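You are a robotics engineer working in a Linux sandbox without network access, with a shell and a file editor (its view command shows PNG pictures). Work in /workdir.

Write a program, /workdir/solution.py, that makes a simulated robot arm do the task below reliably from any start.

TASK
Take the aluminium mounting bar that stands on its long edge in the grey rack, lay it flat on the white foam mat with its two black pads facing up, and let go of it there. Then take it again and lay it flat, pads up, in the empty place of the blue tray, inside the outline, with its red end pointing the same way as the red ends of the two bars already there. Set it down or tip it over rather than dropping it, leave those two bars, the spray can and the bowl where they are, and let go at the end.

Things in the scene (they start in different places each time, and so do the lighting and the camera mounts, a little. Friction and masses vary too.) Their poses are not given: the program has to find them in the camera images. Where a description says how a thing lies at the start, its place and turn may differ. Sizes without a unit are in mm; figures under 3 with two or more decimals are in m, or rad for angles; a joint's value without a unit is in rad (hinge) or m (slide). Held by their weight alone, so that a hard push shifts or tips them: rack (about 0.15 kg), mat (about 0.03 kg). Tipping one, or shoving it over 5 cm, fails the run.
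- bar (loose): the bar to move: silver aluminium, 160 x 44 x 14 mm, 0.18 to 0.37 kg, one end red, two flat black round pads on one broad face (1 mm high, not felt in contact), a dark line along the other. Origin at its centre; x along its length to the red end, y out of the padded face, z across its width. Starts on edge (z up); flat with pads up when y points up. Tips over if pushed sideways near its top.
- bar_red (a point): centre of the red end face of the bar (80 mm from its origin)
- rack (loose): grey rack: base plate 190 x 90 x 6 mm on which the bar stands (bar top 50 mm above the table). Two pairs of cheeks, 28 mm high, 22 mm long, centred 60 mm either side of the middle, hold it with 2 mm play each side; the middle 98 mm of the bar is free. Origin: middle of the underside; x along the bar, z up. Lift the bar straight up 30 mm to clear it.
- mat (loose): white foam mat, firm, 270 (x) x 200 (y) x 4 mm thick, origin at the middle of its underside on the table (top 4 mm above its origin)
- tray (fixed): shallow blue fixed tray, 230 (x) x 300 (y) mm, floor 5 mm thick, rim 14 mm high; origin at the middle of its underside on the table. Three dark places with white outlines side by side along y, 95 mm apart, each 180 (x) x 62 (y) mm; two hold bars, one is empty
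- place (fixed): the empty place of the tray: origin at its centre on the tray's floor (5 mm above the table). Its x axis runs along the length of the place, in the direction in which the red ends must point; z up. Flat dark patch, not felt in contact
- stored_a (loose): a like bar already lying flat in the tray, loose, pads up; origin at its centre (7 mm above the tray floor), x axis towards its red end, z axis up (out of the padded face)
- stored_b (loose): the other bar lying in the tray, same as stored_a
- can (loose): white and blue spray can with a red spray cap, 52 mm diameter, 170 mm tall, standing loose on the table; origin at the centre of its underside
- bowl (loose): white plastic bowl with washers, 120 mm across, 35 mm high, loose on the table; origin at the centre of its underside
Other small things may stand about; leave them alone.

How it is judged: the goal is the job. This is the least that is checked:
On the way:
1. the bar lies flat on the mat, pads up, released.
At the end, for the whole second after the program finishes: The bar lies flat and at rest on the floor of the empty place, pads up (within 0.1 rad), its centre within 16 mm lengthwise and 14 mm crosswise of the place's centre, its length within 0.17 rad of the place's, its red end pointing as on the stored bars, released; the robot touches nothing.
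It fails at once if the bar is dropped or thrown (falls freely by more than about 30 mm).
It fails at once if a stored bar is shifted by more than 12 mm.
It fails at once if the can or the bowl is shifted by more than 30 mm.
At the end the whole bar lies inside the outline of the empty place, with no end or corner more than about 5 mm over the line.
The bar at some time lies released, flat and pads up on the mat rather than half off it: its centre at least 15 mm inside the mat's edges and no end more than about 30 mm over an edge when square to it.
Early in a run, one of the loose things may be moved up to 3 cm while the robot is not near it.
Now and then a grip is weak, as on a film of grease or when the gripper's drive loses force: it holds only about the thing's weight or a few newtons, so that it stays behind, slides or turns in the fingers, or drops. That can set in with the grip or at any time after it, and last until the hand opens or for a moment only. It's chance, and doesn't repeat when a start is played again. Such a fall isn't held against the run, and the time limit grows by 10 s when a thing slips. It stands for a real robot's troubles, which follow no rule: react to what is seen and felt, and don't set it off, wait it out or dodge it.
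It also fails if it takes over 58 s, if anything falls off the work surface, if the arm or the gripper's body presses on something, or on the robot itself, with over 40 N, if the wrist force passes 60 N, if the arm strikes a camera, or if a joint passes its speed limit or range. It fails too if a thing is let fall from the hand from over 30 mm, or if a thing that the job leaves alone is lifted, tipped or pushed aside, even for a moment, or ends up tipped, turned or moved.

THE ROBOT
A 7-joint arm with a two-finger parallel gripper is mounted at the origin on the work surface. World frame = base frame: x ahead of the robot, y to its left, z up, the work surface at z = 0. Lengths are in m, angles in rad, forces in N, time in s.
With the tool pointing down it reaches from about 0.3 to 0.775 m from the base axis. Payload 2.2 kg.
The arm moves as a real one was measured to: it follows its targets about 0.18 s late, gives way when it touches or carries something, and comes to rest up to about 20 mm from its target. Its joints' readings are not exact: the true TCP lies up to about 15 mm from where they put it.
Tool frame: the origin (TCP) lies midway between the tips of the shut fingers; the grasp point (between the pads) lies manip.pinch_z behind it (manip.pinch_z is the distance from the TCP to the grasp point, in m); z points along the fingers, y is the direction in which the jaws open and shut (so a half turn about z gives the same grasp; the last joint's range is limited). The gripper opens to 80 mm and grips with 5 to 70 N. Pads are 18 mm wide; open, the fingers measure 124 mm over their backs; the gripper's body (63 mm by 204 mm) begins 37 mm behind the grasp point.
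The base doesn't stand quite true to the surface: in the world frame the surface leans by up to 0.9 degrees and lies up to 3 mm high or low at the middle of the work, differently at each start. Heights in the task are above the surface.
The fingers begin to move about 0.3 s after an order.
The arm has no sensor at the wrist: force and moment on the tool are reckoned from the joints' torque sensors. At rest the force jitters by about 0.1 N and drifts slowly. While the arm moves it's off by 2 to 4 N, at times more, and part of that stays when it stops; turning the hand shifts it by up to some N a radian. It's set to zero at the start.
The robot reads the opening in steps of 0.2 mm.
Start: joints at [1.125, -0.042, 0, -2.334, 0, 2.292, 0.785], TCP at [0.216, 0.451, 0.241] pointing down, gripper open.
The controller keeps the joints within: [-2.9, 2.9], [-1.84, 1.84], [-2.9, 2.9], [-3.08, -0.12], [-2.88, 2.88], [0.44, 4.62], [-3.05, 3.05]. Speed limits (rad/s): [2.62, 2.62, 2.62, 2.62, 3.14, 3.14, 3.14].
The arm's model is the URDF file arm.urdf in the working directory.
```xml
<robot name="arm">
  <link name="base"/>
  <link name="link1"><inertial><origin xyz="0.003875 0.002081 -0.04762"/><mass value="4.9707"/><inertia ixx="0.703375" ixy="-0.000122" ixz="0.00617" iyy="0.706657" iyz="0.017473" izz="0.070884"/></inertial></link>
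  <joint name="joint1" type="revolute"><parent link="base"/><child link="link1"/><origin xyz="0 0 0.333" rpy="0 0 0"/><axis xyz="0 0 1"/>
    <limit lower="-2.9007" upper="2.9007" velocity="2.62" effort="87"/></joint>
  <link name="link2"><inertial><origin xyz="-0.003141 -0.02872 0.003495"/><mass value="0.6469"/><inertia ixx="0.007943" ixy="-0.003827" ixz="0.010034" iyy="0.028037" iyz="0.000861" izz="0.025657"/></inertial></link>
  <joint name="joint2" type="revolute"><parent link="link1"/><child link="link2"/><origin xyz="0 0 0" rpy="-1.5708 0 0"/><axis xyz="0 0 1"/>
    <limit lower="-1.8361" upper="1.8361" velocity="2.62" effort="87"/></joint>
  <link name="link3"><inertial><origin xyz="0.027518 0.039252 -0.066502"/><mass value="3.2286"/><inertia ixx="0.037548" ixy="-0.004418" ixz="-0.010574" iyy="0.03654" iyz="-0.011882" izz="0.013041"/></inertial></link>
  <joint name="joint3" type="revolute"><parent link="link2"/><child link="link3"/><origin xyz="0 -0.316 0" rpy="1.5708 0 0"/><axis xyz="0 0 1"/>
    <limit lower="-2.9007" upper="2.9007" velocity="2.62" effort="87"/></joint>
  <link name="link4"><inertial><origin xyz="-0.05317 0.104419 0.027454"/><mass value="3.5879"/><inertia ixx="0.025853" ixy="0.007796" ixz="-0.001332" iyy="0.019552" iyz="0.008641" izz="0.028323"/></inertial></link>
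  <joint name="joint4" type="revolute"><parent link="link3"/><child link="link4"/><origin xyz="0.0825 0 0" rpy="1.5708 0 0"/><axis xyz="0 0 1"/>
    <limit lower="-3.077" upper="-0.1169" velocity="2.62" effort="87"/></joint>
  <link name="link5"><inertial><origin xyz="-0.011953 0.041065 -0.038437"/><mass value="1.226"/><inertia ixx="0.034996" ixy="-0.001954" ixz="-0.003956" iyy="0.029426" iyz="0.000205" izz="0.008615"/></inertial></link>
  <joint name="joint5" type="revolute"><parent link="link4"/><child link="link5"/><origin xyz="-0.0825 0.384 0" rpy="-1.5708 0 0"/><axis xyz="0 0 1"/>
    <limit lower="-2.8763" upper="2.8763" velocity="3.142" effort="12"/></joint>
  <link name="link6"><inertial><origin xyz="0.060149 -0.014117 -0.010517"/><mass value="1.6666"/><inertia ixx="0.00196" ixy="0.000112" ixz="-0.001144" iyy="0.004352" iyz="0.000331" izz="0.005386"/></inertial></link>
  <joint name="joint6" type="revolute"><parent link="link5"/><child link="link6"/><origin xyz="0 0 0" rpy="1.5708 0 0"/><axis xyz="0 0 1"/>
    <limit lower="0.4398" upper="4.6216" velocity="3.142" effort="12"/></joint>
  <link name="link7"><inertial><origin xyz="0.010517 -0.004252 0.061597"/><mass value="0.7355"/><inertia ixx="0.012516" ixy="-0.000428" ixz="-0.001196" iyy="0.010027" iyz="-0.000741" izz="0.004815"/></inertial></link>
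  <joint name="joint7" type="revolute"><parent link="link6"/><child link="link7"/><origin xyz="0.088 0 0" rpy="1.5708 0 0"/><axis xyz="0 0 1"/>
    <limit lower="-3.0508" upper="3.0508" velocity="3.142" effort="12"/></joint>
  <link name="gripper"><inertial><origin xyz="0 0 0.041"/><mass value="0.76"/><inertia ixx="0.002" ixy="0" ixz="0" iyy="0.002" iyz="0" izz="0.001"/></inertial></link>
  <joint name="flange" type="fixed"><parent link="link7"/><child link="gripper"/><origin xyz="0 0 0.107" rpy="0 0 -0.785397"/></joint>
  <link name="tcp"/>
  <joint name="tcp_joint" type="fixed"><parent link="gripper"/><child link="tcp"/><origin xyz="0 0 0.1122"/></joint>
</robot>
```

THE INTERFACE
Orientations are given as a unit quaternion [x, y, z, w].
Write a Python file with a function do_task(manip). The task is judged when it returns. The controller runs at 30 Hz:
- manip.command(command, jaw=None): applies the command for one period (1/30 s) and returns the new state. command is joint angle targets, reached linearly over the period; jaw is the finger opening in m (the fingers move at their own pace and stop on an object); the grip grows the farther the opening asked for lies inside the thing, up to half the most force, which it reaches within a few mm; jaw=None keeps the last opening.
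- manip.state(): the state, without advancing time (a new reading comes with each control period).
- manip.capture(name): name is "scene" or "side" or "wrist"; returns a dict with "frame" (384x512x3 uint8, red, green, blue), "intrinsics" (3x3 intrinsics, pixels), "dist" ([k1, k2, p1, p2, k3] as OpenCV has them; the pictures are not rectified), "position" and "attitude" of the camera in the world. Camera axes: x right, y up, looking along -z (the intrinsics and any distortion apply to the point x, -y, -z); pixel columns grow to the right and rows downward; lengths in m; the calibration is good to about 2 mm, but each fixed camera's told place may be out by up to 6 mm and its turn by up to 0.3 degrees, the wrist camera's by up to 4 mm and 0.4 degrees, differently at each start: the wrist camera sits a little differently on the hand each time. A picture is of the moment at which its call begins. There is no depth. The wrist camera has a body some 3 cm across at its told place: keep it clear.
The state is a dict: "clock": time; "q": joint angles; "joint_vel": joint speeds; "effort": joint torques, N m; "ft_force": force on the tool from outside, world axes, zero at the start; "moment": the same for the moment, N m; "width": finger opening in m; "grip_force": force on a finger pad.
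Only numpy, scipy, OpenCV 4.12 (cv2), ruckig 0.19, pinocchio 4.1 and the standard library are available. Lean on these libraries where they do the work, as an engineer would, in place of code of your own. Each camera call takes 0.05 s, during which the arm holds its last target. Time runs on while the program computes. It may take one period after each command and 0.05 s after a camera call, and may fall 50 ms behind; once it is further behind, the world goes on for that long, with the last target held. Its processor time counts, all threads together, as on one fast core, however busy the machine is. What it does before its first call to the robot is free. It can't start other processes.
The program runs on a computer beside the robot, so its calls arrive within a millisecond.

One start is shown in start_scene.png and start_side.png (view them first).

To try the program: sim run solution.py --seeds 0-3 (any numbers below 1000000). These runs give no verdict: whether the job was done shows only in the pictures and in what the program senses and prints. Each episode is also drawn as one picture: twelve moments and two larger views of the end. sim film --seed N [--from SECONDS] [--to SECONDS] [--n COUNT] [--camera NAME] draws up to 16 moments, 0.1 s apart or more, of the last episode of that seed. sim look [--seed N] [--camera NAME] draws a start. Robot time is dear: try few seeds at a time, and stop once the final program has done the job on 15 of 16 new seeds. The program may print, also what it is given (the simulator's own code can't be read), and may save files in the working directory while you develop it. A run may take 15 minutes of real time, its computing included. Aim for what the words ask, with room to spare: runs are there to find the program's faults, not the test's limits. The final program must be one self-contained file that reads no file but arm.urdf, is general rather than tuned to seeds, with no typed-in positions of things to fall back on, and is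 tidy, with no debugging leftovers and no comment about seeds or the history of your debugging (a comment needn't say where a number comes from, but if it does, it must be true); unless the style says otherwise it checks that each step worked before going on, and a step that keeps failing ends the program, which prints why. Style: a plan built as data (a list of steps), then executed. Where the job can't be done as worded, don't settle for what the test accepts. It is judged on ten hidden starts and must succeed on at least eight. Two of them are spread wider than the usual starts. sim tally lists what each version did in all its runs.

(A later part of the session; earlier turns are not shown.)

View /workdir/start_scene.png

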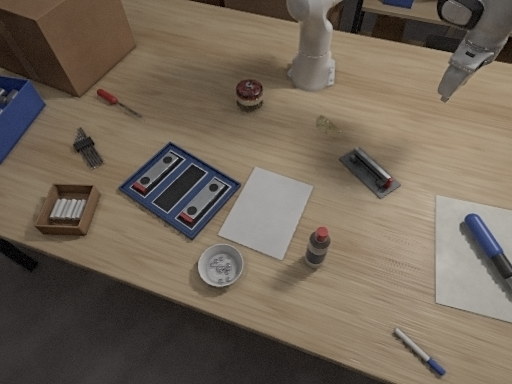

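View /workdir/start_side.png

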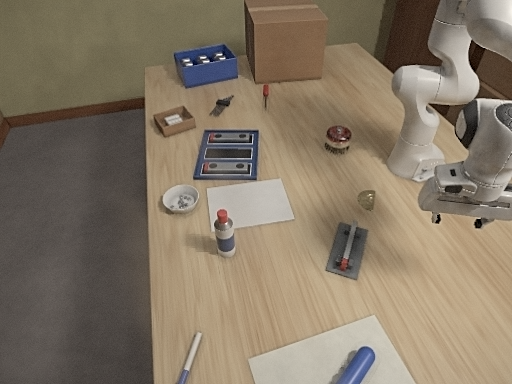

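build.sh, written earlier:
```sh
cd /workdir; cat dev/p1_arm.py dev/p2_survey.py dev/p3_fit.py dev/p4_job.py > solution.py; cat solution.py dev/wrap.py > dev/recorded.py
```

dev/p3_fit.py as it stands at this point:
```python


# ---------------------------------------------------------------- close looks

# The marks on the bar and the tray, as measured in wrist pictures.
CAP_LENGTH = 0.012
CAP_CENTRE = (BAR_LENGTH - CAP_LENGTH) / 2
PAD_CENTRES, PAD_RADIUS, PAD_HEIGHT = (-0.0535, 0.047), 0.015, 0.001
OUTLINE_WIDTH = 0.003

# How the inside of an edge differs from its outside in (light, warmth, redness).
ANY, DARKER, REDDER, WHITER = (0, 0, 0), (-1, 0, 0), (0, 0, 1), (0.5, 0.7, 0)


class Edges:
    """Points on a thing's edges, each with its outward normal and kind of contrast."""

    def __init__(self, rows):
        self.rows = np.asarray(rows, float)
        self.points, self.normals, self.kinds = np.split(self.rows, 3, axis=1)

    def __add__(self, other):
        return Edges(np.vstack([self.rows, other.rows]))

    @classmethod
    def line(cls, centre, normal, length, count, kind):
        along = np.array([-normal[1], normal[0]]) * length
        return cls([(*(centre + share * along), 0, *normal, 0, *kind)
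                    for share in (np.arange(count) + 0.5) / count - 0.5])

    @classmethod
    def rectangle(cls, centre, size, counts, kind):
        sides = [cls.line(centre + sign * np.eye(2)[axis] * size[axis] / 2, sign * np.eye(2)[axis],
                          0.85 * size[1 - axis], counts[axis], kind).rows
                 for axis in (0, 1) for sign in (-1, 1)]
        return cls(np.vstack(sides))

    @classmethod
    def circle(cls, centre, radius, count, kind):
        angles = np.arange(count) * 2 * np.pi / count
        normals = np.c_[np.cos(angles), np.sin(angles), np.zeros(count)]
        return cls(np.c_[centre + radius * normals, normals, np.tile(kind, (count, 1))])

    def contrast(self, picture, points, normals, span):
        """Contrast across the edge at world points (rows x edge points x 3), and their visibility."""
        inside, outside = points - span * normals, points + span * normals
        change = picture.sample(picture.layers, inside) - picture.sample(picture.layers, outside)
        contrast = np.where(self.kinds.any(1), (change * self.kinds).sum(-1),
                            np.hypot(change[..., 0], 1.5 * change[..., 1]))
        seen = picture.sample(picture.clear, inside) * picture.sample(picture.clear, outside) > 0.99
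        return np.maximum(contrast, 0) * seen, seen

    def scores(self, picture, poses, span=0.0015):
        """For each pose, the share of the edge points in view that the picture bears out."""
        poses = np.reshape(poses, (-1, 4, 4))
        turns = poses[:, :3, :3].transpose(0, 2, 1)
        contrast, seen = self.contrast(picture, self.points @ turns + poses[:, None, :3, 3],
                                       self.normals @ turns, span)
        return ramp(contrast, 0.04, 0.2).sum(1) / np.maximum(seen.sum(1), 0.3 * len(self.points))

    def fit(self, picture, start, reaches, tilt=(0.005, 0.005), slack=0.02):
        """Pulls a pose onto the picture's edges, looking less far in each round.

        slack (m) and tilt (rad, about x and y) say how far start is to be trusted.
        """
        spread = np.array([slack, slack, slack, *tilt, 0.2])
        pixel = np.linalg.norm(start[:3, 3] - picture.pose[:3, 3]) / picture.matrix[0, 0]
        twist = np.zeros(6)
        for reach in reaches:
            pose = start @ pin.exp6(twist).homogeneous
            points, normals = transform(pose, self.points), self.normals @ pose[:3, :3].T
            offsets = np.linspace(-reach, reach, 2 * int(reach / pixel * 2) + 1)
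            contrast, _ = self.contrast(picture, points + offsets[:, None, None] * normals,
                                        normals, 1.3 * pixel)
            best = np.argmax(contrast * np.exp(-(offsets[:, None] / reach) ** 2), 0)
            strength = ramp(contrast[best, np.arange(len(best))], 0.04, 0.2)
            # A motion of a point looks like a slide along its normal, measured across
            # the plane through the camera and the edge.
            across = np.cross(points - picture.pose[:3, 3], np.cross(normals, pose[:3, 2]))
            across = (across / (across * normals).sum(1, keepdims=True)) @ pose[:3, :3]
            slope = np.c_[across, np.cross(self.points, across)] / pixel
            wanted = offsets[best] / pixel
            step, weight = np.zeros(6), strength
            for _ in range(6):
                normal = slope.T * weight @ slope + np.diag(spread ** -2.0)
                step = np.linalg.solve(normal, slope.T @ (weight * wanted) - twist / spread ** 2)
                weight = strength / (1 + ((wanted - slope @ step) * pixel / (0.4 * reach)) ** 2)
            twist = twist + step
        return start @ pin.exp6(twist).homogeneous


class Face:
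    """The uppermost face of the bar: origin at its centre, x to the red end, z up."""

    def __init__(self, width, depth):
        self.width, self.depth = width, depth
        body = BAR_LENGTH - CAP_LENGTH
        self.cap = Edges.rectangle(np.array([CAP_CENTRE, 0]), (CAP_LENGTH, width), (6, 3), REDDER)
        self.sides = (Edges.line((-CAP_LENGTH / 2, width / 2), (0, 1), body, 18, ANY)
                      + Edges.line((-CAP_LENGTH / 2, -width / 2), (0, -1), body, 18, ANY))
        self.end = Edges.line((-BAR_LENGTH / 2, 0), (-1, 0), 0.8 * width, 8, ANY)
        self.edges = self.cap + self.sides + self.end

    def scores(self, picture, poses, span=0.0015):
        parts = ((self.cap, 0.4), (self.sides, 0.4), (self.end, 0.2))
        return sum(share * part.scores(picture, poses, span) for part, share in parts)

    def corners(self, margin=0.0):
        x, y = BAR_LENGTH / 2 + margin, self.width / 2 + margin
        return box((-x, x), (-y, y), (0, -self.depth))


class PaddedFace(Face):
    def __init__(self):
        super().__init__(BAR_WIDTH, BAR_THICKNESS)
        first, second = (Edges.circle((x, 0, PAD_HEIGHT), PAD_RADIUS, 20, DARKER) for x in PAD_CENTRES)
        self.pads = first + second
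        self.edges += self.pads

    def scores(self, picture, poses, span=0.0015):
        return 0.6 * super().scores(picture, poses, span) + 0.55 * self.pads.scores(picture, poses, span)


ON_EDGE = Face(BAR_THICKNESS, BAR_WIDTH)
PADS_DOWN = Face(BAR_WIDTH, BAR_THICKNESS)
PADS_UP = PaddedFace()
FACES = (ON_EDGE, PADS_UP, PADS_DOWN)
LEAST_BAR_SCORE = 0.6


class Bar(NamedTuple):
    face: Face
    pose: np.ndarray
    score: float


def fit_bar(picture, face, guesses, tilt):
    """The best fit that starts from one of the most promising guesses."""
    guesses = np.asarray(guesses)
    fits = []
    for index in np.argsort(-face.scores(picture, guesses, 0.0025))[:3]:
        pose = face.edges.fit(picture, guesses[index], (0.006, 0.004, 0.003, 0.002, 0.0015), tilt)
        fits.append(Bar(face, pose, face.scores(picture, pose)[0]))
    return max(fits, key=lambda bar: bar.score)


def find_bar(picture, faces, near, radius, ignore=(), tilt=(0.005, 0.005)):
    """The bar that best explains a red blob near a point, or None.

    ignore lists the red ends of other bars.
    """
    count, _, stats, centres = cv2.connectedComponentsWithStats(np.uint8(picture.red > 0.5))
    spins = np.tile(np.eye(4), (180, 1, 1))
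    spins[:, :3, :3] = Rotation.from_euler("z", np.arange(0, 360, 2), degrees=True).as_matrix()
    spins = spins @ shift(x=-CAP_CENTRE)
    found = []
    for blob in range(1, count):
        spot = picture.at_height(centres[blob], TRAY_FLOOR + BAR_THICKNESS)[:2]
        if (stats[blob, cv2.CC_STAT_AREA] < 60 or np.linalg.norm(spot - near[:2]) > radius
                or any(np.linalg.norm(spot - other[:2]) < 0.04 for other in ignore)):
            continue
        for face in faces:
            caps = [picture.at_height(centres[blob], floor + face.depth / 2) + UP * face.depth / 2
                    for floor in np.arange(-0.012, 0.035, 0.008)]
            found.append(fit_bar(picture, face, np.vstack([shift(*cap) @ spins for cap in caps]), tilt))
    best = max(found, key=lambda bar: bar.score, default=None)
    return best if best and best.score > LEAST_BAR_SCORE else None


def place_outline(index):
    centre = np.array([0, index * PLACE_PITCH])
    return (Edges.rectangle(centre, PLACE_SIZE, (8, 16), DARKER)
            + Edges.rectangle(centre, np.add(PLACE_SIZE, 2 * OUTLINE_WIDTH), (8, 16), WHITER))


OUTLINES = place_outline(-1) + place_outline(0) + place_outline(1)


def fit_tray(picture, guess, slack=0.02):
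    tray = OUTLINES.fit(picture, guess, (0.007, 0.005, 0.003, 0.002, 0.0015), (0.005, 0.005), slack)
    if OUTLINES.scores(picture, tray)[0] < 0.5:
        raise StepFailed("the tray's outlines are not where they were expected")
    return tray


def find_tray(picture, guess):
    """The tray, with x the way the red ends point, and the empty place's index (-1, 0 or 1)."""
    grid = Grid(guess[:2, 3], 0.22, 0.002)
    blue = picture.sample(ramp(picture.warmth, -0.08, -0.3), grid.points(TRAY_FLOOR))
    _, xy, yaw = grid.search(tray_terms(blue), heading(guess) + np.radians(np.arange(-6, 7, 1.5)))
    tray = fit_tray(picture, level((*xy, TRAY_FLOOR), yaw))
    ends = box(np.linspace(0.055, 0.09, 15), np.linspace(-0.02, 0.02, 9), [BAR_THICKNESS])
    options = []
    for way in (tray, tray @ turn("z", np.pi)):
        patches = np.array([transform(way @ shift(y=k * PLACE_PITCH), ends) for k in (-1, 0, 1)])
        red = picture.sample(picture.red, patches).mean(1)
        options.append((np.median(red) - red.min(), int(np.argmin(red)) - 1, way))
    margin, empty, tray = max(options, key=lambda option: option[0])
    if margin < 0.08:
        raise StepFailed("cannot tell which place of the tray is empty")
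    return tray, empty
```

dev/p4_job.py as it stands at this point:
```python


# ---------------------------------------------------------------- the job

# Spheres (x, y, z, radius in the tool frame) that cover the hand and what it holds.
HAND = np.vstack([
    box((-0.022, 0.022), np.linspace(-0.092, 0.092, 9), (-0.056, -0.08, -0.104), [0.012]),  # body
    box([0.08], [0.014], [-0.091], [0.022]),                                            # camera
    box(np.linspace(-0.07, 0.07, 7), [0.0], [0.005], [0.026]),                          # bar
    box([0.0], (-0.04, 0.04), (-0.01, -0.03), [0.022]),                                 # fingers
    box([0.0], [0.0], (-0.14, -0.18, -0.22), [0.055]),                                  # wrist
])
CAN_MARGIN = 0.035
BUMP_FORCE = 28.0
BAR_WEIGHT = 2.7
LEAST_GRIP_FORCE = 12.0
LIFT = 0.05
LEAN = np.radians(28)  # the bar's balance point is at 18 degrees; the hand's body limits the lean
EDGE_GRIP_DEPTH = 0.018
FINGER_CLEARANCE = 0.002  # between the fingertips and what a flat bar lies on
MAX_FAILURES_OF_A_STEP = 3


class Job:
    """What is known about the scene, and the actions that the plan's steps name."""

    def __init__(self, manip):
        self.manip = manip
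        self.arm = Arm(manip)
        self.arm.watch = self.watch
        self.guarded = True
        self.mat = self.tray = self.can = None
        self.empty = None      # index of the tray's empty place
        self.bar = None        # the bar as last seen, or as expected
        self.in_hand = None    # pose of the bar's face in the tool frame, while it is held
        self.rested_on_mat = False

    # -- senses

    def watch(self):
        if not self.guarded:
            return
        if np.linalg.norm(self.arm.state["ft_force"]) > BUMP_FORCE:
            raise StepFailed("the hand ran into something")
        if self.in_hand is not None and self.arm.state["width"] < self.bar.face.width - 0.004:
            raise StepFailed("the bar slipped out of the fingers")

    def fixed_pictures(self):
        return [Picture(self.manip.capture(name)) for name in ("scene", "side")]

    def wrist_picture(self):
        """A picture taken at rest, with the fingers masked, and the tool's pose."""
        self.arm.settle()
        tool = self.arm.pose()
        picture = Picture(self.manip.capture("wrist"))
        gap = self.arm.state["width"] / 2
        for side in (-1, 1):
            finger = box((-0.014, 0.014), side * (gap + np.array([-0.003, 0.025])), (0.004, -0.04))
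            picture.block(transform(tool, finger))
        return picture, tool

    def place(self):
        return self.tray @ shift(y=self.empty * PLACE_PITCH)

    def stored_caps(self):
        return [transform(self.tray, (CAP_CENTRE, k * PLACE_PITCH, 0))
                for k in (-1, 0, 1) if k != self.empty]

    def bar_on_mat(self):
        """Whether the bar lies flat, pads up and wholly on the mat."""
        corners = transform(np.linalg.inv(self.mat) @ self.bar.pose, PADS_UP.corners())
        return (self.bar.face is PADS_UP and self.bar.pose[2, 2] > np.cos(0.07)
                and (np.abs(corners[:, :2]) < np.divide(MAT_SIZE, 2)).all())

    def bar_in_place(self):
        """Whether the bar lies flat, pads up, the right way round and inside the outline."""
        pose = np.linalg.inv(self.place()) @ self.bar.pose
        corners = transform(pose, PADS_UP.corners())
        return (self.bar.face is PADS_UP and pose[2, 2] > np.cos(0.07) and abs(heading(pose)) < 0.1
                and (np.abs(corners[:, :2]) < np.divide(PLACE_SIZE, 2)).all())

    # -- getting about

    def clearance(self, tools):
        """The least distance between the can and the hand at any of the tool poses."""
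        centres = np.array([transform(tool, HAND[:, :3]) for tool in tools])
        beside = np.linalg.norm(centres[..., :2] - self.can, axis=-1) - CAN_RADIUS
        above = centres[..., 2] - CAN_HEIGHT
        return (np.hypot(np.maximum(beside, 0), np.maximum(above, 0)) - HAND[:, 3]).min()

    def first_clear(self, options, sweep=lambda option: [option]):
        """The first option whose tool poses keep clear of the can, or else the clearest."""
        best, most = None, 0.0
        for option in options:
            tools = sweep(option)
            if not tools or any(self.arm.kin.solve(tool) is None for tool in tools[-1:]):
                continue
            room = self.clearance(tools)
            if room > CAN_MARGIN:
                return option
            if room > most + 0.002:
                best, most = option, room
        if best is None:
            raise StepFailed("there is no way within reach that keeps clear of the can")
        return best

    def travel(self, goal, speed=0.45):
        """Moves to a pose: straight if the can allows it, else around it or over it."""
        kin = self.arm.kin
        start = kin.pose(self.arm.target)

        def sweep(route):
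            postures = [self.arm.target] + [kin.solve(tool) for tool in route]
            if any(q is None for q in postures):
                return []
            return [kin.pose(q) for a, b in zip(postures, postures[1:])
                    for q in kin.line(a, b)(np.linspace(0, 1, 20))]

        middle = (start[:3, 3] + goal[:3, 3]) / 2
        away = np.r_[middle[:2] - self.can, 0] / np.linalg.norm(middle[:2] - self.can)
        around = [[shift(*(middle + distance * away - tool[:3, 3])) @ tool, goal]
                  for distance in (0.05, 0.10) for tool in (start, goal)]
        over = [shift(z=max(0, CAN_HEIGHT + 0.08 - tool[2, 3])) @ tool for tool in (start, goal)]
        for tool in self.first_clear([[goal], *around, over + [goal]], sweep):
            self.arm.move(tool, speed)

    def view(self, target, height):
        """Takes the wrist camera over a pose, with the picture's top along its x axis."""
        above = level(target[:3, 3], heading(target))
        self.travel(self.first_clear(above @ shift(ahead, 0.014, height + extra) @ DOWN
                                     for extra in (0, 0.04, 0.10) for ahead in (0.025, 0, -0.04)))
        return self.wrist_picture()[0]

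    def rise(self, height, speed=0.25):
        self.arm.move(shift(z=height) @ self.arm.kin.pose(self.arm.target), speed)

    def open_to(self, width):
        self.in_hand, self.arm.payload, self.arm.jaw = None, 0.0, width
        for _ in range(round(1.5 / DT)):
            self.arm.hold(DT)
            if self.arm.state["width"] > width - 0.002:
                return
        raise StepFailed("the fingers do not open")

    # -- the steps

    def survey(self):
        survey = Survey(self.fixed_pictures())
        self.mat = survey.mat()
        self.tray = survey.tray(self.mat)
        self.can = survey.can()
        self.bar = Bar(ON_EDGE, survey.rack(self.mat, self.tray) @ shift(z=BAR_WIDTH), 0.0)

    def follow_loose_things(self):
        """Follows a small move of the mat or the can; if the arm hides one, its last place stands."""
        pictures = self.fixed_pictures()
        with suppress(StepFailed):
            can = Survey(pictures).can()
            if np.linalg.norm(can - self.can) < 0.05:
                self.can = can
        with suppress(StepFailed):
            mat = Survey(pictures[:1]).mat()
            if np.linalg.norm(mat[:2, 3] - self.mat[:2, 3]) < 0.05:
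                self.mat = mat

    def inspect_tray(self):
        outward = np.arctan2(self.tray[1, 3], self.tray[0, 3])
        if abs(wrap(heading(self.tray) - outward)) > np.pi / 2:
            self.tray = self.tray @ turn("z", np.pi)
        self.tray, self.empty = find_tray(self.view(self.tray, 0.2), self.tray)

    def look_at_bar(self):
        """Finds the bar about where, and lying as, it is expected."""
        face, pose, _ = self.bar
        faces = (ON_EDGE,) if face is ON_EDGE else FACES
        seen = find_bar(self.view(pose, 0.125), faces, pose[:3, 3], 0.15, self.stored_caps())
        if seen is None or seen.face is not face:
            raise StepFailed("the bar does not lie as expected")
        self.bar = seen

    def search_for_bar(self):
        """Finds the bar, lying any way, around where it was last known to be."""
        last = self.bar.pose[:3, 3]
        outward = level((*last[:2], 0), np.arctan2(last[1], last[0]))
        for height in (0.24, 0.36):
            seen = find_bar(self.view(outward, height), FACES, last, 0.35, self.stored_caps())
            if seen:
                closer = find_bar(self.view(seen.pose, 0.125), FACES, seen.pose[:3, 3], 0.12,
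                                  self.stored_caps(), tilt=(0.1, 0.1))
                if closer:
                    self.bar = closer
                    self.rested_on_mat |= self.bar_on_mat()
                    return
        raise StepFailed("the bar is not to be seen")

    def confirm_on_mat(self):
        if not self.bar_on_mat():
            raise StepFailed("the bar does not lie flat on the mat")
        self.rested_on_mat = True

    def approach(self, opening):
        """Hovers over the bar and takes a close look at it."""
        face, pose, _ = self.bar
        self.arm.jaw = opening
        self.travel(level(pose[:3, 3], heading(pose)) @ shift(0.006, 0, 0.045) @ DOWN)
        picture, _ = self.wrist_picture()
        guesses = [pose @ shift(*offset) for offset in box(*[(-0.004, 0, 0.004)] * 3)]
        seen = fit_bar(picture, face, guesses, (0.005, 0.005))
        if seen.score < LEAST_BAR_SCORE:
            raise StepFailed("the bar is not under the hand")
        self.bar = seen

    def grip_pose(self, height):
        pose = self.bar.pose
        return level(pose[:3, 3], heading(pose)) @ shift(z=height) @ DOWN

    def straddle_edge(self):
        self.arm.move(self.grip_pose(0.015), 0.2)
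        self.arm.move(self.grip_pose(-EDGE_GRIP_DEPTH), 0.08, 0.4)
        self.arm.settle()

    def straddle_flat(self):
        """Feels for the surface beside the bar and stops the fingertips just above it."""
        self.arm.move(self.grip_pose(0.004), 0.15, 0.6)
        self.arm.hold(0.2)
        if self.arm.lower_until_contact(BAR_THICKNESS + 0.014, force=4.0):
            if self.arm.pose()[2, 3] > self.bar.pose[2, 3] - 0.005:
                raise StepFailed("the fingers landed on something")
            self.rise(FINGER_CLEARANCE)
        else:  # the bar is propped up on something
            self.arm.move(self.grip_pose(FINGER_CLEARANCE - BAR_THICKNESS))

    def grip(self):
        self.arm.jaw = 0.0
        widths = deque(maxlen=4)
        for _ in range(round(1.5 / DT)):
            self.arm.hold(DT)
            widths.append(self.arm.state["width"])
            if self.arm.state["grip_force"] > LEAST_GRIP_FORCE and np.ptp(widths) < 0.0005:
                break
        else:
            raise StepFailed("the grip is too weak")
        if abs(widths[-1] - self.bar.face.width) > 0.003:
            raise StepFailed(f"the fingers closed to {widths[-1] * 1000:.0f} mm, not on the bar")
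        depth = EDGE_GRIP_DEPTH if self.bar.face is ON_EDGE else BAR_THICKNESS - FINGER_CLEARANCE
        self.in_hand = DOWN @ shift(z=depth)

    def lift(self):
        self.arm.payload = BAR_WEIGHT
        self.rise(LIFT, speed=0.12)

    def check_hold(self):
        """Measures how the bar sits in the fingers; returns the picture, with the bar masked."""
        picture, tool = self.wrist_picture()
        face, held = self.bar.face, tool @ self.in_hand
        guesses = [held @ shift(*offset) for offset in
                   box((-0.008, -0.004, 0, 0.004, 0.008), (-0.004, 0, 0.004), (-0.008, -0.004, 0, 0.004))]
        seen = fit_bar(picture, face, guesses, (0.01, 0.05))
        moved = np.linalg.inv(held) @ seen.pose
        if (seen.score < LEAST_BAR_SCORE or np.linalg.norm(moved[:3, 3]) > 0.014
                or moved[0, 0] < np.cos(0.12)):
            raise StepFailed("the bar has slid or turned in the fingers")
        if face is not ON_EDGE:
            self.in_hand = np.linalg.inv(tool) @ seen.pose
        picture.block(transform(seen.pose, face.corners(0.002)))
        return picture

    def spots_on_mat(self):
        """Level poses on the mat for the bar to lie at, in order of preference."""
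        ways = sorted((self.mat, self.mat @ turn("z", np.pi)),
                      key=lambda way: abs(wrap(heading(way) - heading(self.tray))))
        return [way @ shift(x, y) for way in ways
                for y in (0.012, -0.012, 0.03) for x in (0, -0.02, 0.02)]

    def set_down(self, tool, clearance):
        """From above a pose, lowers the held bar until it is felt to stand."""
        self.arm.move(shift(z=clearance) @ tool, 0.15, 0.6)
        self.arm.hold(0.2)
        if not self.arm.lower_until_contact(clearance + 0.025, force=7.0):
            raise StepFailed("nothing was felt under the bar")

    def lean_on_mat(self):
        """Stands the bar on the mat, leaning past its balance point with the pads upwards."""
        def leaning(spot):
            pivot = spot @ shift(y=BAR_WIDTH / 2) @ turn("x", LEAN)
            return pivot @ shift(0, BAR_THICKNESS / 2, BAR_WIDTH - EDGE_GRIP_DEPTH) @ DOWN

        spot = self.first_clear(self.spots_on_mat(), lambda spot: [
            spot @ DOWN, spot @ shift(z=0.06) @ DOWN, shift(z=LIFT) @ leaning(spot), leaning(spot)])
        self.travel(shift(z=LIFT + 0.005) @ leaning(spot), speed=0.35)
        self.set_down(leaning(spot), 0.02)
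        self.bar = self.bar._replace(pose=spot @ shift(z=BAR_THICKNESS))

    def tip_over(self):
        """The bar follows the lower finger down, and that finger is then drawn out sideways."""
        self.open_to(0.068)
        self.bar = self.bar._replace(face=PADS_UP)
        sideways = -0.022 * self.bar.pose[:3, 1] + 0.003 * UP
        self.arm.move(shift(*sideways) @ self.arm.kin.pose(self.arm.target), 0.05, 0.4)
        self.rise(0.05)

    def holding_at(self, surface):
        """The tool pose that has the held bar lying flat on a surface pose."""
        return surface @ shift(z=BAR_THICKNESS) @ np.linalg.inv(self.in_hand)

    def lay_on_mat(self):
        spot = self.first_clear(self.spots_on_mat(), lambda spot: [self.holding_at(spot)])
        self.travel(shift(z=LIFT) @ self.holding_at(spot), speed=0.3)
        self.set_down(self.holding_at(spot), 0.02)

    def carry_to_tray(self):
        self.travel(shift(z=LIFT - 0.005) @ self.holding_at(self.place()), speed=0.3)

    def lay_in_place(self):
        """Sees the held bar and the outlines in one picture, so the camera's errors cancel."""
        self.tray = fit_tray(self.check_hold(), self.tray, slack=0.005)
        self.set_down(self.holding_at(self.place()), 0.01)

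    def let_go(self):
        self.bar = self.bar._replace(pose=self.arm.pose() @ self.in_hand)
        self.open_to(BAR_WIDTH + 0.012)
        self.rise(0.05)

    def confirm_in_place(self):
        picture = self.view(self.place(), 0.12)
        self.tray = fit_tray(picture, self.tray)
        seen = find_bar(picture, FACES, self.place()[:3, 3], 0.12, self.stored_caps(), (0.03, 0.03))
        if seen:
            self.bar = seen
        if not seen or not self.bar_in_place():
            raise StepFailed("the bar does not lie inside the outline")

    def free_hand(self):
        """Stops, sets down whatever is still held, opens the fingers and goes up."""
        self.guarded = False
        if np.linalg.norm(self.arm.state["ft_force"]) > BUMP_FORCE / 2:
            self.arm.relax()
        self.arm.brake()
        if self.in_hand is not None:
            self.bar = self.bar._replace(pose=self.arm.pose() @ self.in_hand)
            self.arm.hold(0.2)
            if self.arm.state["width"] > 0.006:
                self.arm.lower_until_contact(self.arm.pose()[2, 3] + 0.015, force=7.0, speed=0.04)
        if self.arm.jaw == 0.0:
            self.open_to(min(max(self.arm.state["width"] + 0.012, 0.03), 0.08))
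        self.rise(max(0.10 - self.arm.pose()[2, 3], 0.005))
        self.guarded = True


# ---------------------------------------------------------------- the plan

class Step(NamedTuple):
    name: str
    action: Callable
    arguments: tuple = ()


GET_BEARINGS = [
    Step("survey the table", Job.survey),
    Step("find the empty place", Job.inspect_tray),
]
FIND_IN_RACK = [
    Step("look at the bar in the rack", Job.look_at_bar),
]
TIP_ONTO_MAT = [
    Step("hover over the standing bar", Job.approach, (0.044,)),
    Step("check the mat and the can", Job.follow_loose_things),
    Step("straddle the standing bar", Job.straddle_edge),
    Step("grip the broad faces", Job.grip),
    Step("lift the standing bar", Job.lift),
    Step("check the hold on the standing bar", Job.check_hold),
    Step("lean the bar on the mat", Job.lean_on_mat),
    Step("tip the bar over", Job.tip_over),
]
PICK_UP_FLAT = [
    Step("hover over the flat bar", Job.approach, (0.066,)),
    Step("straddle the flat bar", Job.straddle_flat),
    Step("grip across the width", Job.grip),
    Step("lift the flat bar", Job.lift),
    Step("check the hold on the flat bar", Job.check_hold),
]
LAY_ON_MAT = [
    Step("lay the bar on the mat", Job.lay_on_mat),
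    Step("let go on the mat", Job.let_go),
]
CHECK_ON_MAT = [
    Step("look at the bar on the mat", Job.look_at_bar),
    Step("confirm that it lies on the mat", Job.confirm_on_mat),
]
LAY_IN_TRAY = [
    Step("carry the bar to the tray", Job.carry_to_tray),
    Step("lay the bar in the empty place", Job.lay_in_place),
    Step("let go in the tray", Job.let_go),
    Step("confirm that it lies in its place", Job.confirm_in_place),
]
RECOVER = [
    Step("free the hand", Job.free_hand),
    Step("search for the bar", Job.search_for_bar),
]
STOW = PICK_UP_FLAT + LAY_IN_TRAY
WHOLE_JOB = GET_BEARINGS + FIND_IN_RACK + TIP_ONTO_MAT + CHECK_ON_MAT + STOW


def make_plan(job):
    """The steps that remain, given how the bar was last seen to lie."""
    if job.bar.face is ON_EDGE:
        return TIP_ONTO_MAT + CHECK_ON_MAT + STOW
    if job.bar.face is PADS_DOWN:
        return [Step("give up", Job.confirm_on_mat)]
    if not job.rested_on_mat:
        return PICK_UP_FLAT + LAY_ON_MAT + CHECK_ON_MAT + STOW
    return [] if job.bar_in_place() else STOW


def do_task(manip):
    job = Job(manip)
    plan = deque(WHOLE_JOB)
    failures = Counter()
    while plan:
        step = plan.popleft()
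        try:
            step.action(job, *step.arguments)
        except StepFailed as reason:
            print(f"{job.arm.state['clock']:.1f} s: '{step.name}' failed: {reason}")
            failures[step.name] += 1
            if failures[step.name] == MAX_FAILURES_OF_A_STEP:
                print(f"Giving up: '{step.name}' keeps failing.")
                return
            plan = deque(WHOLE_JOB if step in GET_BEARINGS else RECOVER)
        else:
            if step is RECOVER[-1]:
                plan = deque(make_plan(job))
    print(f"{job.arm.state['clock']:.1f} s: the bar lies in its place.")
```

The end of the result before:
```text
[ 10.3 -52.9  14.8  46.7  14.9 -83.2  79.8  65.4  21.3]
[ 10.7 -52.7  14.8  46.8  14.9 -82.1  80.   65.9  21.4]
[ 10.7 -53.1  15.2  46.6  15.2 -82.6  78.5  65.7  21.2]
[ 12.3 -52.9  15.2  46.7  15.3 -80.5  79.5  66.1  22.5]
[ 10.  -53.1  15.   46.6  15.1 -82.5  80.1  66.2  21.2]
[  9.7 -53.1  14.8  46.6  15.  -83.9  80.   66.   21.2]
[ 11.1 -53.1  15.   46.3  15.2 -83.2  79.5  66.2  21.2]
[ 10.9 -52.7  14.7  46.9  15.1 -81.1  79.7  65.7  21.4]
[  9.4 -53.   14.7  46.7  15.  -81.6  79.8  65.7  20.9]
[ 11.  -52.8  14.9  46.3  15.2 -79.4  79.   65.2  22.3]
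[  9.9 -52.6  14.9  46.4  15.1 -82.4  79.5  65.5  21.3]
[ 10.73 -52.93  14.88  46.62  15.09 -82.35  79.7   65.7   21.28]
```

```bash
cd /workdir; python3 - <<'E'
s=open('dev/p3_fit.py').read()
s=s.replace("CAP_LENGTH = 0.012","CAP_LENGTH, CHAMFER = 0.014, 0.0005").replace("(-0.0535, 0.047)","(-0.0529, 0.0466)")
s=s.replace("""        body = BAR_LENGTH - CAP_LENGTH
""","""        body, side = BAR_LENGTH - CAP_LENGTH, width / 2 - CHAMFER
""").replace("(-CAP_LENGTH / 2, width / 2)","(-CAP_LENGTH / 2, side)").replace("(-CAP_LENGTH / 2, -width / 2)","(-CAP_LENGTH / 2, -side)")
s=s.replace('''tilt=(0.005, 0.005), slack=0.02):
        """Pulls''','''turns=LEVEL, slack=0.02):
        """Pulls''').replace("slack (m) and tilt (rad, about x and y) say","slack (m) and turns (rad, about x, y and z) say").replace("*tilt, 0.2]","*turns]")
s=s.replace("        turns = poses[:, :3, :3]","        spins = poses[:, :3, :3]").replace("@ turns","@ spins")
s=s.replace("tilt=(0.005, 0.005)","turns=LEVEL").replace("guesses, tilt):","guesses, turns=LEVEL):").replace(", tilt)",", turns)").replace("(0.005, 0.005), slack)","LEVEL, slack)")
s=s.replace("\n\nclass Edges:","""
# How freely a fit may turn a thing about its x, y and z axes.
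LEVEL, ASKEW, GRIPPED = (0.005, 0.005, 0.2), (0.05, 0.05, 0.2), (0.002, 0.05, 0.001)


class Edges:""")
open('dev/p3_fit.py','w').write(s)
s=open('dev/p4_job.py').read()
s=s.replace("tilt=(0.1, 0.1)","ASKEW").replace(", (0.005, 0.005))",")").replace("(0.01, 0.05))","GRIPPED)").replace("(0.03, 0.03))","ASKEW)")
s=s.replace("""        if (seen.score < LEAST_BAR_SCORE or np.linalg.norm(moved[:3, 3]) > 0.014
""","""        if (face.cap.scores(picture, seen.pose)[0] < 0.5 or np.linalg.norm(moved[:3, 3]) > 0.014
""")
open('dev/p4_job.py','w').write(s)
E
sh dev/build.sh; python3 dev/cal.py | tail -1; sim run dev/recorded.py --seeds 1-4
```

```text
seed 1: ran (30.32 s, 1.43 s of it while the program computed)
  peaks (forces smoothed over 0.04 s; joint_speed as a share of its limit): {'wrist_N': 9.35, 'joint_speed': 0.43}
  printed:
      0.0 survey the table             z239.0 w80.4 g0 edge [527.2 315.4  50. ] [ 0.  0. 86.] 0.00     [575.  70.   4.] [0. 0. 0.] [0.725 0.26 ]
      4.2 find the empty place         z204.7 w80.4 g0     [ 476.2 -345.6   14.4] [-0.8  0.1 -1.5] 
      6.8 look at the bar in the rack  z174.9 w80.4 g0 edge [534.9 310.1  57.4] [-0.   0.1 85.4] 0.99     
      7.8 hover over the standing bar  z103.2 w44.2 g0 edge [533.4 310.3  55.9] [-0.   0.4 85.8] 0.98     
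      7.8 check the mat and the can    z103.2 w44.2 g0      [600.  60.   4.] [0. 0. 0.] [0.725 0.26 ]
      9.3 straddle the standing bar    z38.6 w43.9 g0      
     10.1 grip the broad faces         z38.5 w13.9 g35      
     10.8 lift the standing bar        z88.7 w13.9 g35      
     10.8 check the hold on the standi z88.7 w13.9 g35    held [1.1 6.2 6.9] [0.  1.8 0. ] 0.78  
     14.0 lean the bar on the mat      z33.6 w13.9 g35      
     16.3 tip the bar over             z87.4 w67.9 g0      
     17.6 look at the bar on the mat   z142.5 w67.9 g0 up [605.1  77.   20.8] [-0.1  0.1  0.2] 1.14     
     17.6 confirm that it lies on the  z142.5 w67.9 g0   ON MAT [ 5.1 17.  16.8] [-0.1  0.1  0.2]   
     18.8 hover over the flat bar      z66.1 w66.0 g0 up [603.6  79.1  21.3] [-0.3  0.3  0.5] 1.08     
     20.8 straddle the flat bar        z12.4 w66.0 g0      
     21.5 grip across the width        z12.3 w43.7 g35      
     22.2 lift the flat bar            z63.2 w43.7 g35      
     22.9 check the hold on the flat b z61.6 w43.7 g35    held [-0.   3.6 13. ] [ 0.   3.4 -0. ] 0.97  
     24.9 carry the bar to the tray    z60.4 w43.7 g35      
     26.8 lay the bar in the empty pla z15.0 w43.7 g35    held [ 0.1  3.3 13. ] [ 0.   2.8 -0. ] 0.91 [ 475.8 -341.3   13.5] [-1.4  0.3 -1.1] 
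     27.9 let go in the tray           z65.6 w55.9 g0      
     28.7 confirm that it lies in its  z132.5 w55.9 g0 up [ 477.1 -345.1   25.9] [-0.9  1.8 -1.3] 1.15 IN PLACE [ 0.9 -2.  11.8] [0.5 1.6 0. ]    
    28.7 s: the bar lies in its place.
seed 2: ran (29.1 s, 0.78 s of it while the program computed)
  peaks (forces smoothed over 0.04 s; joint_speed as a share of its limit): {'wrist_N': 9.02, 'joint_speed': 0.46}
  printed:
      0.0 survey the table             z239.0 w80.4 g0 edge [534.5 288.4  50. ] [ 0.  0. 28.] 0.00     [570.   66.8   4. ] [ 0.  0. -4.] [0.755 0.26 ]
      3.6 find the empty place         z204.7 w80.4 g0     [ 474.3 -347.8    8.2] [-0.3 -0.6  4.4] 
      6.1 look at the bar in the rack  z175.0 w80.4 g0 edge [543.4 277.9  53.6] [-0.   0.1 28.5] 0.99     
      7.3 hover over the standing bar  z99.2 w43.9 g0 edge [541.5 279.   53.3] [ 0.   0.1 29.2] 1.00     
      7.3 check the mat and the can    z99.2 w43.9 g0      [578.8  77.    4. ] [ 0.  0. -6.] [0.755 0.26 ]
      8.9 straddle the standing bar    z35.7 w43.9 g0      
      9.7 grip the broad faces         z35.7 w13.9 g35      
     10.4 lift the standing bar        z86.1 w13.9 g35      
     10.4 check the hold on the standi z86.1 w13.9 g35    held [-0.9  2.5  9.7] [ 0.  -0.4 -0. ] 0.76  
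     13.6 lean the bar on the mat      z30.4 w13.9 g35      
     15.9 tip the bar over             z84.3 w67.9 g0      
     17.0 look at the bar on the mat   z142.5 w67.9 g0 up [584.   88.   20.3] [ 0.  -0.1 -7.2] 1.12     
     17.0 confirm that it lies on the  z142.5 w67.9 g0   ON MAT [ 4.1 11.5 16.3] [ 0.  -0.1 -1.2]   
     18.2 hover over the flat bar      z65.7 w66.0 g0 up [582.8  90.2  20.7] [ 0.1 -0.6 -6.7] 1.10     
     20.3 straddle the flat bar        z12.1 w66.0 g0      
     21.0 grip across the width        z12.1 w43.7 g35      
     21.7 lift the flat bar            z62.9 w43.7 g35      
     21.8 check the hold on the flat b z61.3 w43.7 g35    held [-0.   0.2 12.1] [0.  2.5 0. ] 0.95  
     23.6 carry the bar to the tray    z54.5 w43.7 g35      
     25.6 lay the bar in the empty pla z8.8 w43.7 g35    held [ 0.3 -0.  11.5] [0.  0.4 0. ] 1.01 [ 475.2 -340.9    8.9] [-0.3 -0.8  4.8] 
     26.7 let go in the tray           z59.3 w55.9 g0      
     27.6 confirm that it lies in its  z127.5 w55.9 g0 up [ 469.2 -250.    19.6] [0.  0.1 4.6] 1.15 IN PLACE [ 0.9 -1.7 11. ] [ 0.6  1.2 -0.2]    
    27.6 s: the bar lies in its place.
seed 3: ran (33.19 s, 1.49 s of it while the program computed)
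  peaks (forces smoothed over 0.04 s; joint_speed as a share of its limit): {'wrist_N': 8.61, 'joint_speed': 0.49}
  printed:
      0.0 survey the table             z239.0 w80.4 g0 edge [517.  360.5  50. ] [ 0.  0. 74.] 0.00     [530. 115.   4.] [0. 0. 0.] [0.745 0.225]
      4.0 find the empty place         z204.7 w80.4 g0     [ 540.2 -338.4    8.7] [-1.1 -0.5 15.7] 
      7.0 look at the bar in the rack  z175.0 w80.4 g0 edge [523.3 353.4  53.8] [-0.   0.1 74.9] 1.00     
      8.2 hover over the standing bar  z99.0 w43.9 g0 edge [521.3 354.1  52.9] [-0.   0.3 75.2] 1.00     
      8.2 check the mat and the can    z99.0 w43.9 g0      [550. 105.   4.] [0. 0. 0.] [0.745 0.225]
      9.9 straddle the standing bar    z35.3 w43.9 g0      
     10.6 grip the broad faces         z35.3 w13.9 g35      
     11.3 lift the standing bar        z85.7 w13.9 g35      
     11.4 check the hold on the standi z85.6 w13.9 g35    held [ 0.9  2.3 14.9] [ 0.   6.1 -0. ] 0.77  
     14.6 lean the bar on the mat      z30.4 w13.9 g35      
     16.9 tip the bar over             z84.3 w67.9 g0      
     18.0 look at the bar on the mat   z142.5 w67.9 g0 up [554.8 120.1  18. ] [ 0.  -0.2 -0.5] 1.08     
     18.0 confirm that it lies on the  z142.5 w67.9 g0   ON MAT [ 4.8 15.1 14. ] [ 0.  -0.2 -0.5]   
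     19.4 hover over the flat bar      z63.4 w66.0 g0 up [553.3 121.7  19.1] [ 0.  -0.8  0.1] 1.08     
     21.4 straddle the flat bar        z9.1 w66.0 g0      
     22.1 grip across the width        z9.1 w43.7 g35      
     22.8 lift the flat bar            z60.0 w43.7 g35      
     23.5 check the hold on the flat b z58.4 w43.7 g35    held [-0.3  0.5 14.2] [0.  1.6 0. ] 0.99  
     25.9 carry the bar to the tray    z55.2 w43.7 g35      
     26.0 lay the bar in the empty pla z55.3 w43.7 g35    held [ 0.1  0.1 14.3] [0.  0.7 0. ] 1.01 [ 540.2 -338.4    8.7] [-1.1 -0.5 15.7] 
    26.0 s: 'lay the bar in the empty place' failed: the tray's outlines are not where they were expected
     29.3 free the hand                z98.8 w55.7 g0      
     31.8 search for the bar           z148.4 w55.7 g0 up [ 567.  -435.    25.1] [-0.6 -1.3 15.3] 1.15     
    31.8 s: the bar lies in its place.
seed 4: ran (30.15 s, 1.97 s of it while the program computed)
  peaks (forces smoothed over 0.04 s; joint_speed as a share of its limit): {'wrist_N': 8.9, 'joint_speed': 0.45}
  printed:
      0.0 survey the table             z239.0 w80.4 g0 edge [455.6 428.9  50. ] [ 0.  0. 40.] 0.00     [500. 145.   4.] [0. 0. 0.] [0.72  0.215]
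      4.3 find the empty place         z204.9 w80.4 g0     [ 647.9 -198.    12.3] [-1.  -0.2 -4.4] 
      7.0 look at the bar in the rack  z175.0 w80.4 g0 edge [474.9 436.6  52.6] [ 0.   0.1 43.9] 1.00     
      8.3 hover over the standing bar  z97.8 w43.9 g0 edge [472.3 436.9  52.6] [-0.   0.5 44.3] 1.00     
      8.3 check the mat and the can    z97.8 w43.9 g0      [510. 135.   4.] [0. 0. 0.] [0.72  0.215]
      9.9 straddle the standing bar    z35.0 w43.9 g0      
     10.7 grip the broad faces         z35.0 w13.9 g35      
     11.4 lift the standing bar        z85.3 w13.9 g35      
     11.4 check the hold on the standi z85.3 w13.9 g35    held [-0.5  2.6 13.6] [-0.   2.7 -0. ] 0.67  
     14.7 lean the bar on the mat      z31.2 w13.9 g35      
     17.0 tip the bar over             z85.3 w67.9 g0      
     18.2 look at the bar on the mat   z142.4 w67.9 g0 up [513.2 119.8  19.6] [0.  0.2 4. ] 1.15     
     18.2 confirm that it lies on the  z142.4 w67.9 g0   ON MAT [  3.2 -15.2  15.6] [0.  0.2 4. ]   
     19.7 hover over the flat bar      z65.0 w66.0 g0 up [511.3 121.   19.6] [-0.1  0.5  4.5] 1.12     
     21.5 straddle the flat bar        z15.1 w66.0 g0      
     22.1 grip across the width        z15.2 w43.7 g35      
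     22.8 lift the flat bar            z65.9 w43.7 g35      
     23.0 check the hold on the flat b z64.5 w43.7 g35    held [1.3 1.  7.9] [0.  1.9 0. ] 0.98  
     24.4 carry the bar to the tray    z61.6 w43.7 g35      
     26.4 lay the bar in the empty pla z17.0 w43.7 g35    held [1.3 0.9 8.1] [0.  1.7 0. ] 1.03 [ 648.9 -192.    14.1] [-0.9 -0.6 -4. ] 
     27.5 let go in the tray           z67.6 w55.9 g0      
     28.3 confirm that it lies in its  z131.7 w55.9 g0 up [ 656.9 -101.3   22.2] [-1.7  0.4 -3.4] 1.15 IN PLACE [ 0.7 -1.6 10.7] [-0.5  0.9  0.9]    
    28.3 s: the bar lies in its place.
seed 1 drawn, picture: /workdir/pics/film_8_1.png
seed 2 drawn, picture: /workdir/pics/film_8_2.png
seed 3 drawn, picture: /workdir/pics/film_8_3.png
seed 4 drawn, picture: /workdir/pics/film_8_4.png
4 run
Traceback (most recent call last):
  File "/workdir/dev/cal.py", line 14, in <module>
    p=Picture(c);tray=OUTLINES.fit(p,tray,(.006,.004,.002,.0015,.0015),(.05,.05))
                      ~~~~~~~~~~~~^^^^^^^^^^^^^^^^^^^^^^^^^^^^^^^^^^^^^^^^^^^^^^^
  File "<string>", line 525, in fit
ValueError: operands could not be broadcast together with shapes (6,6) (5,5)
```

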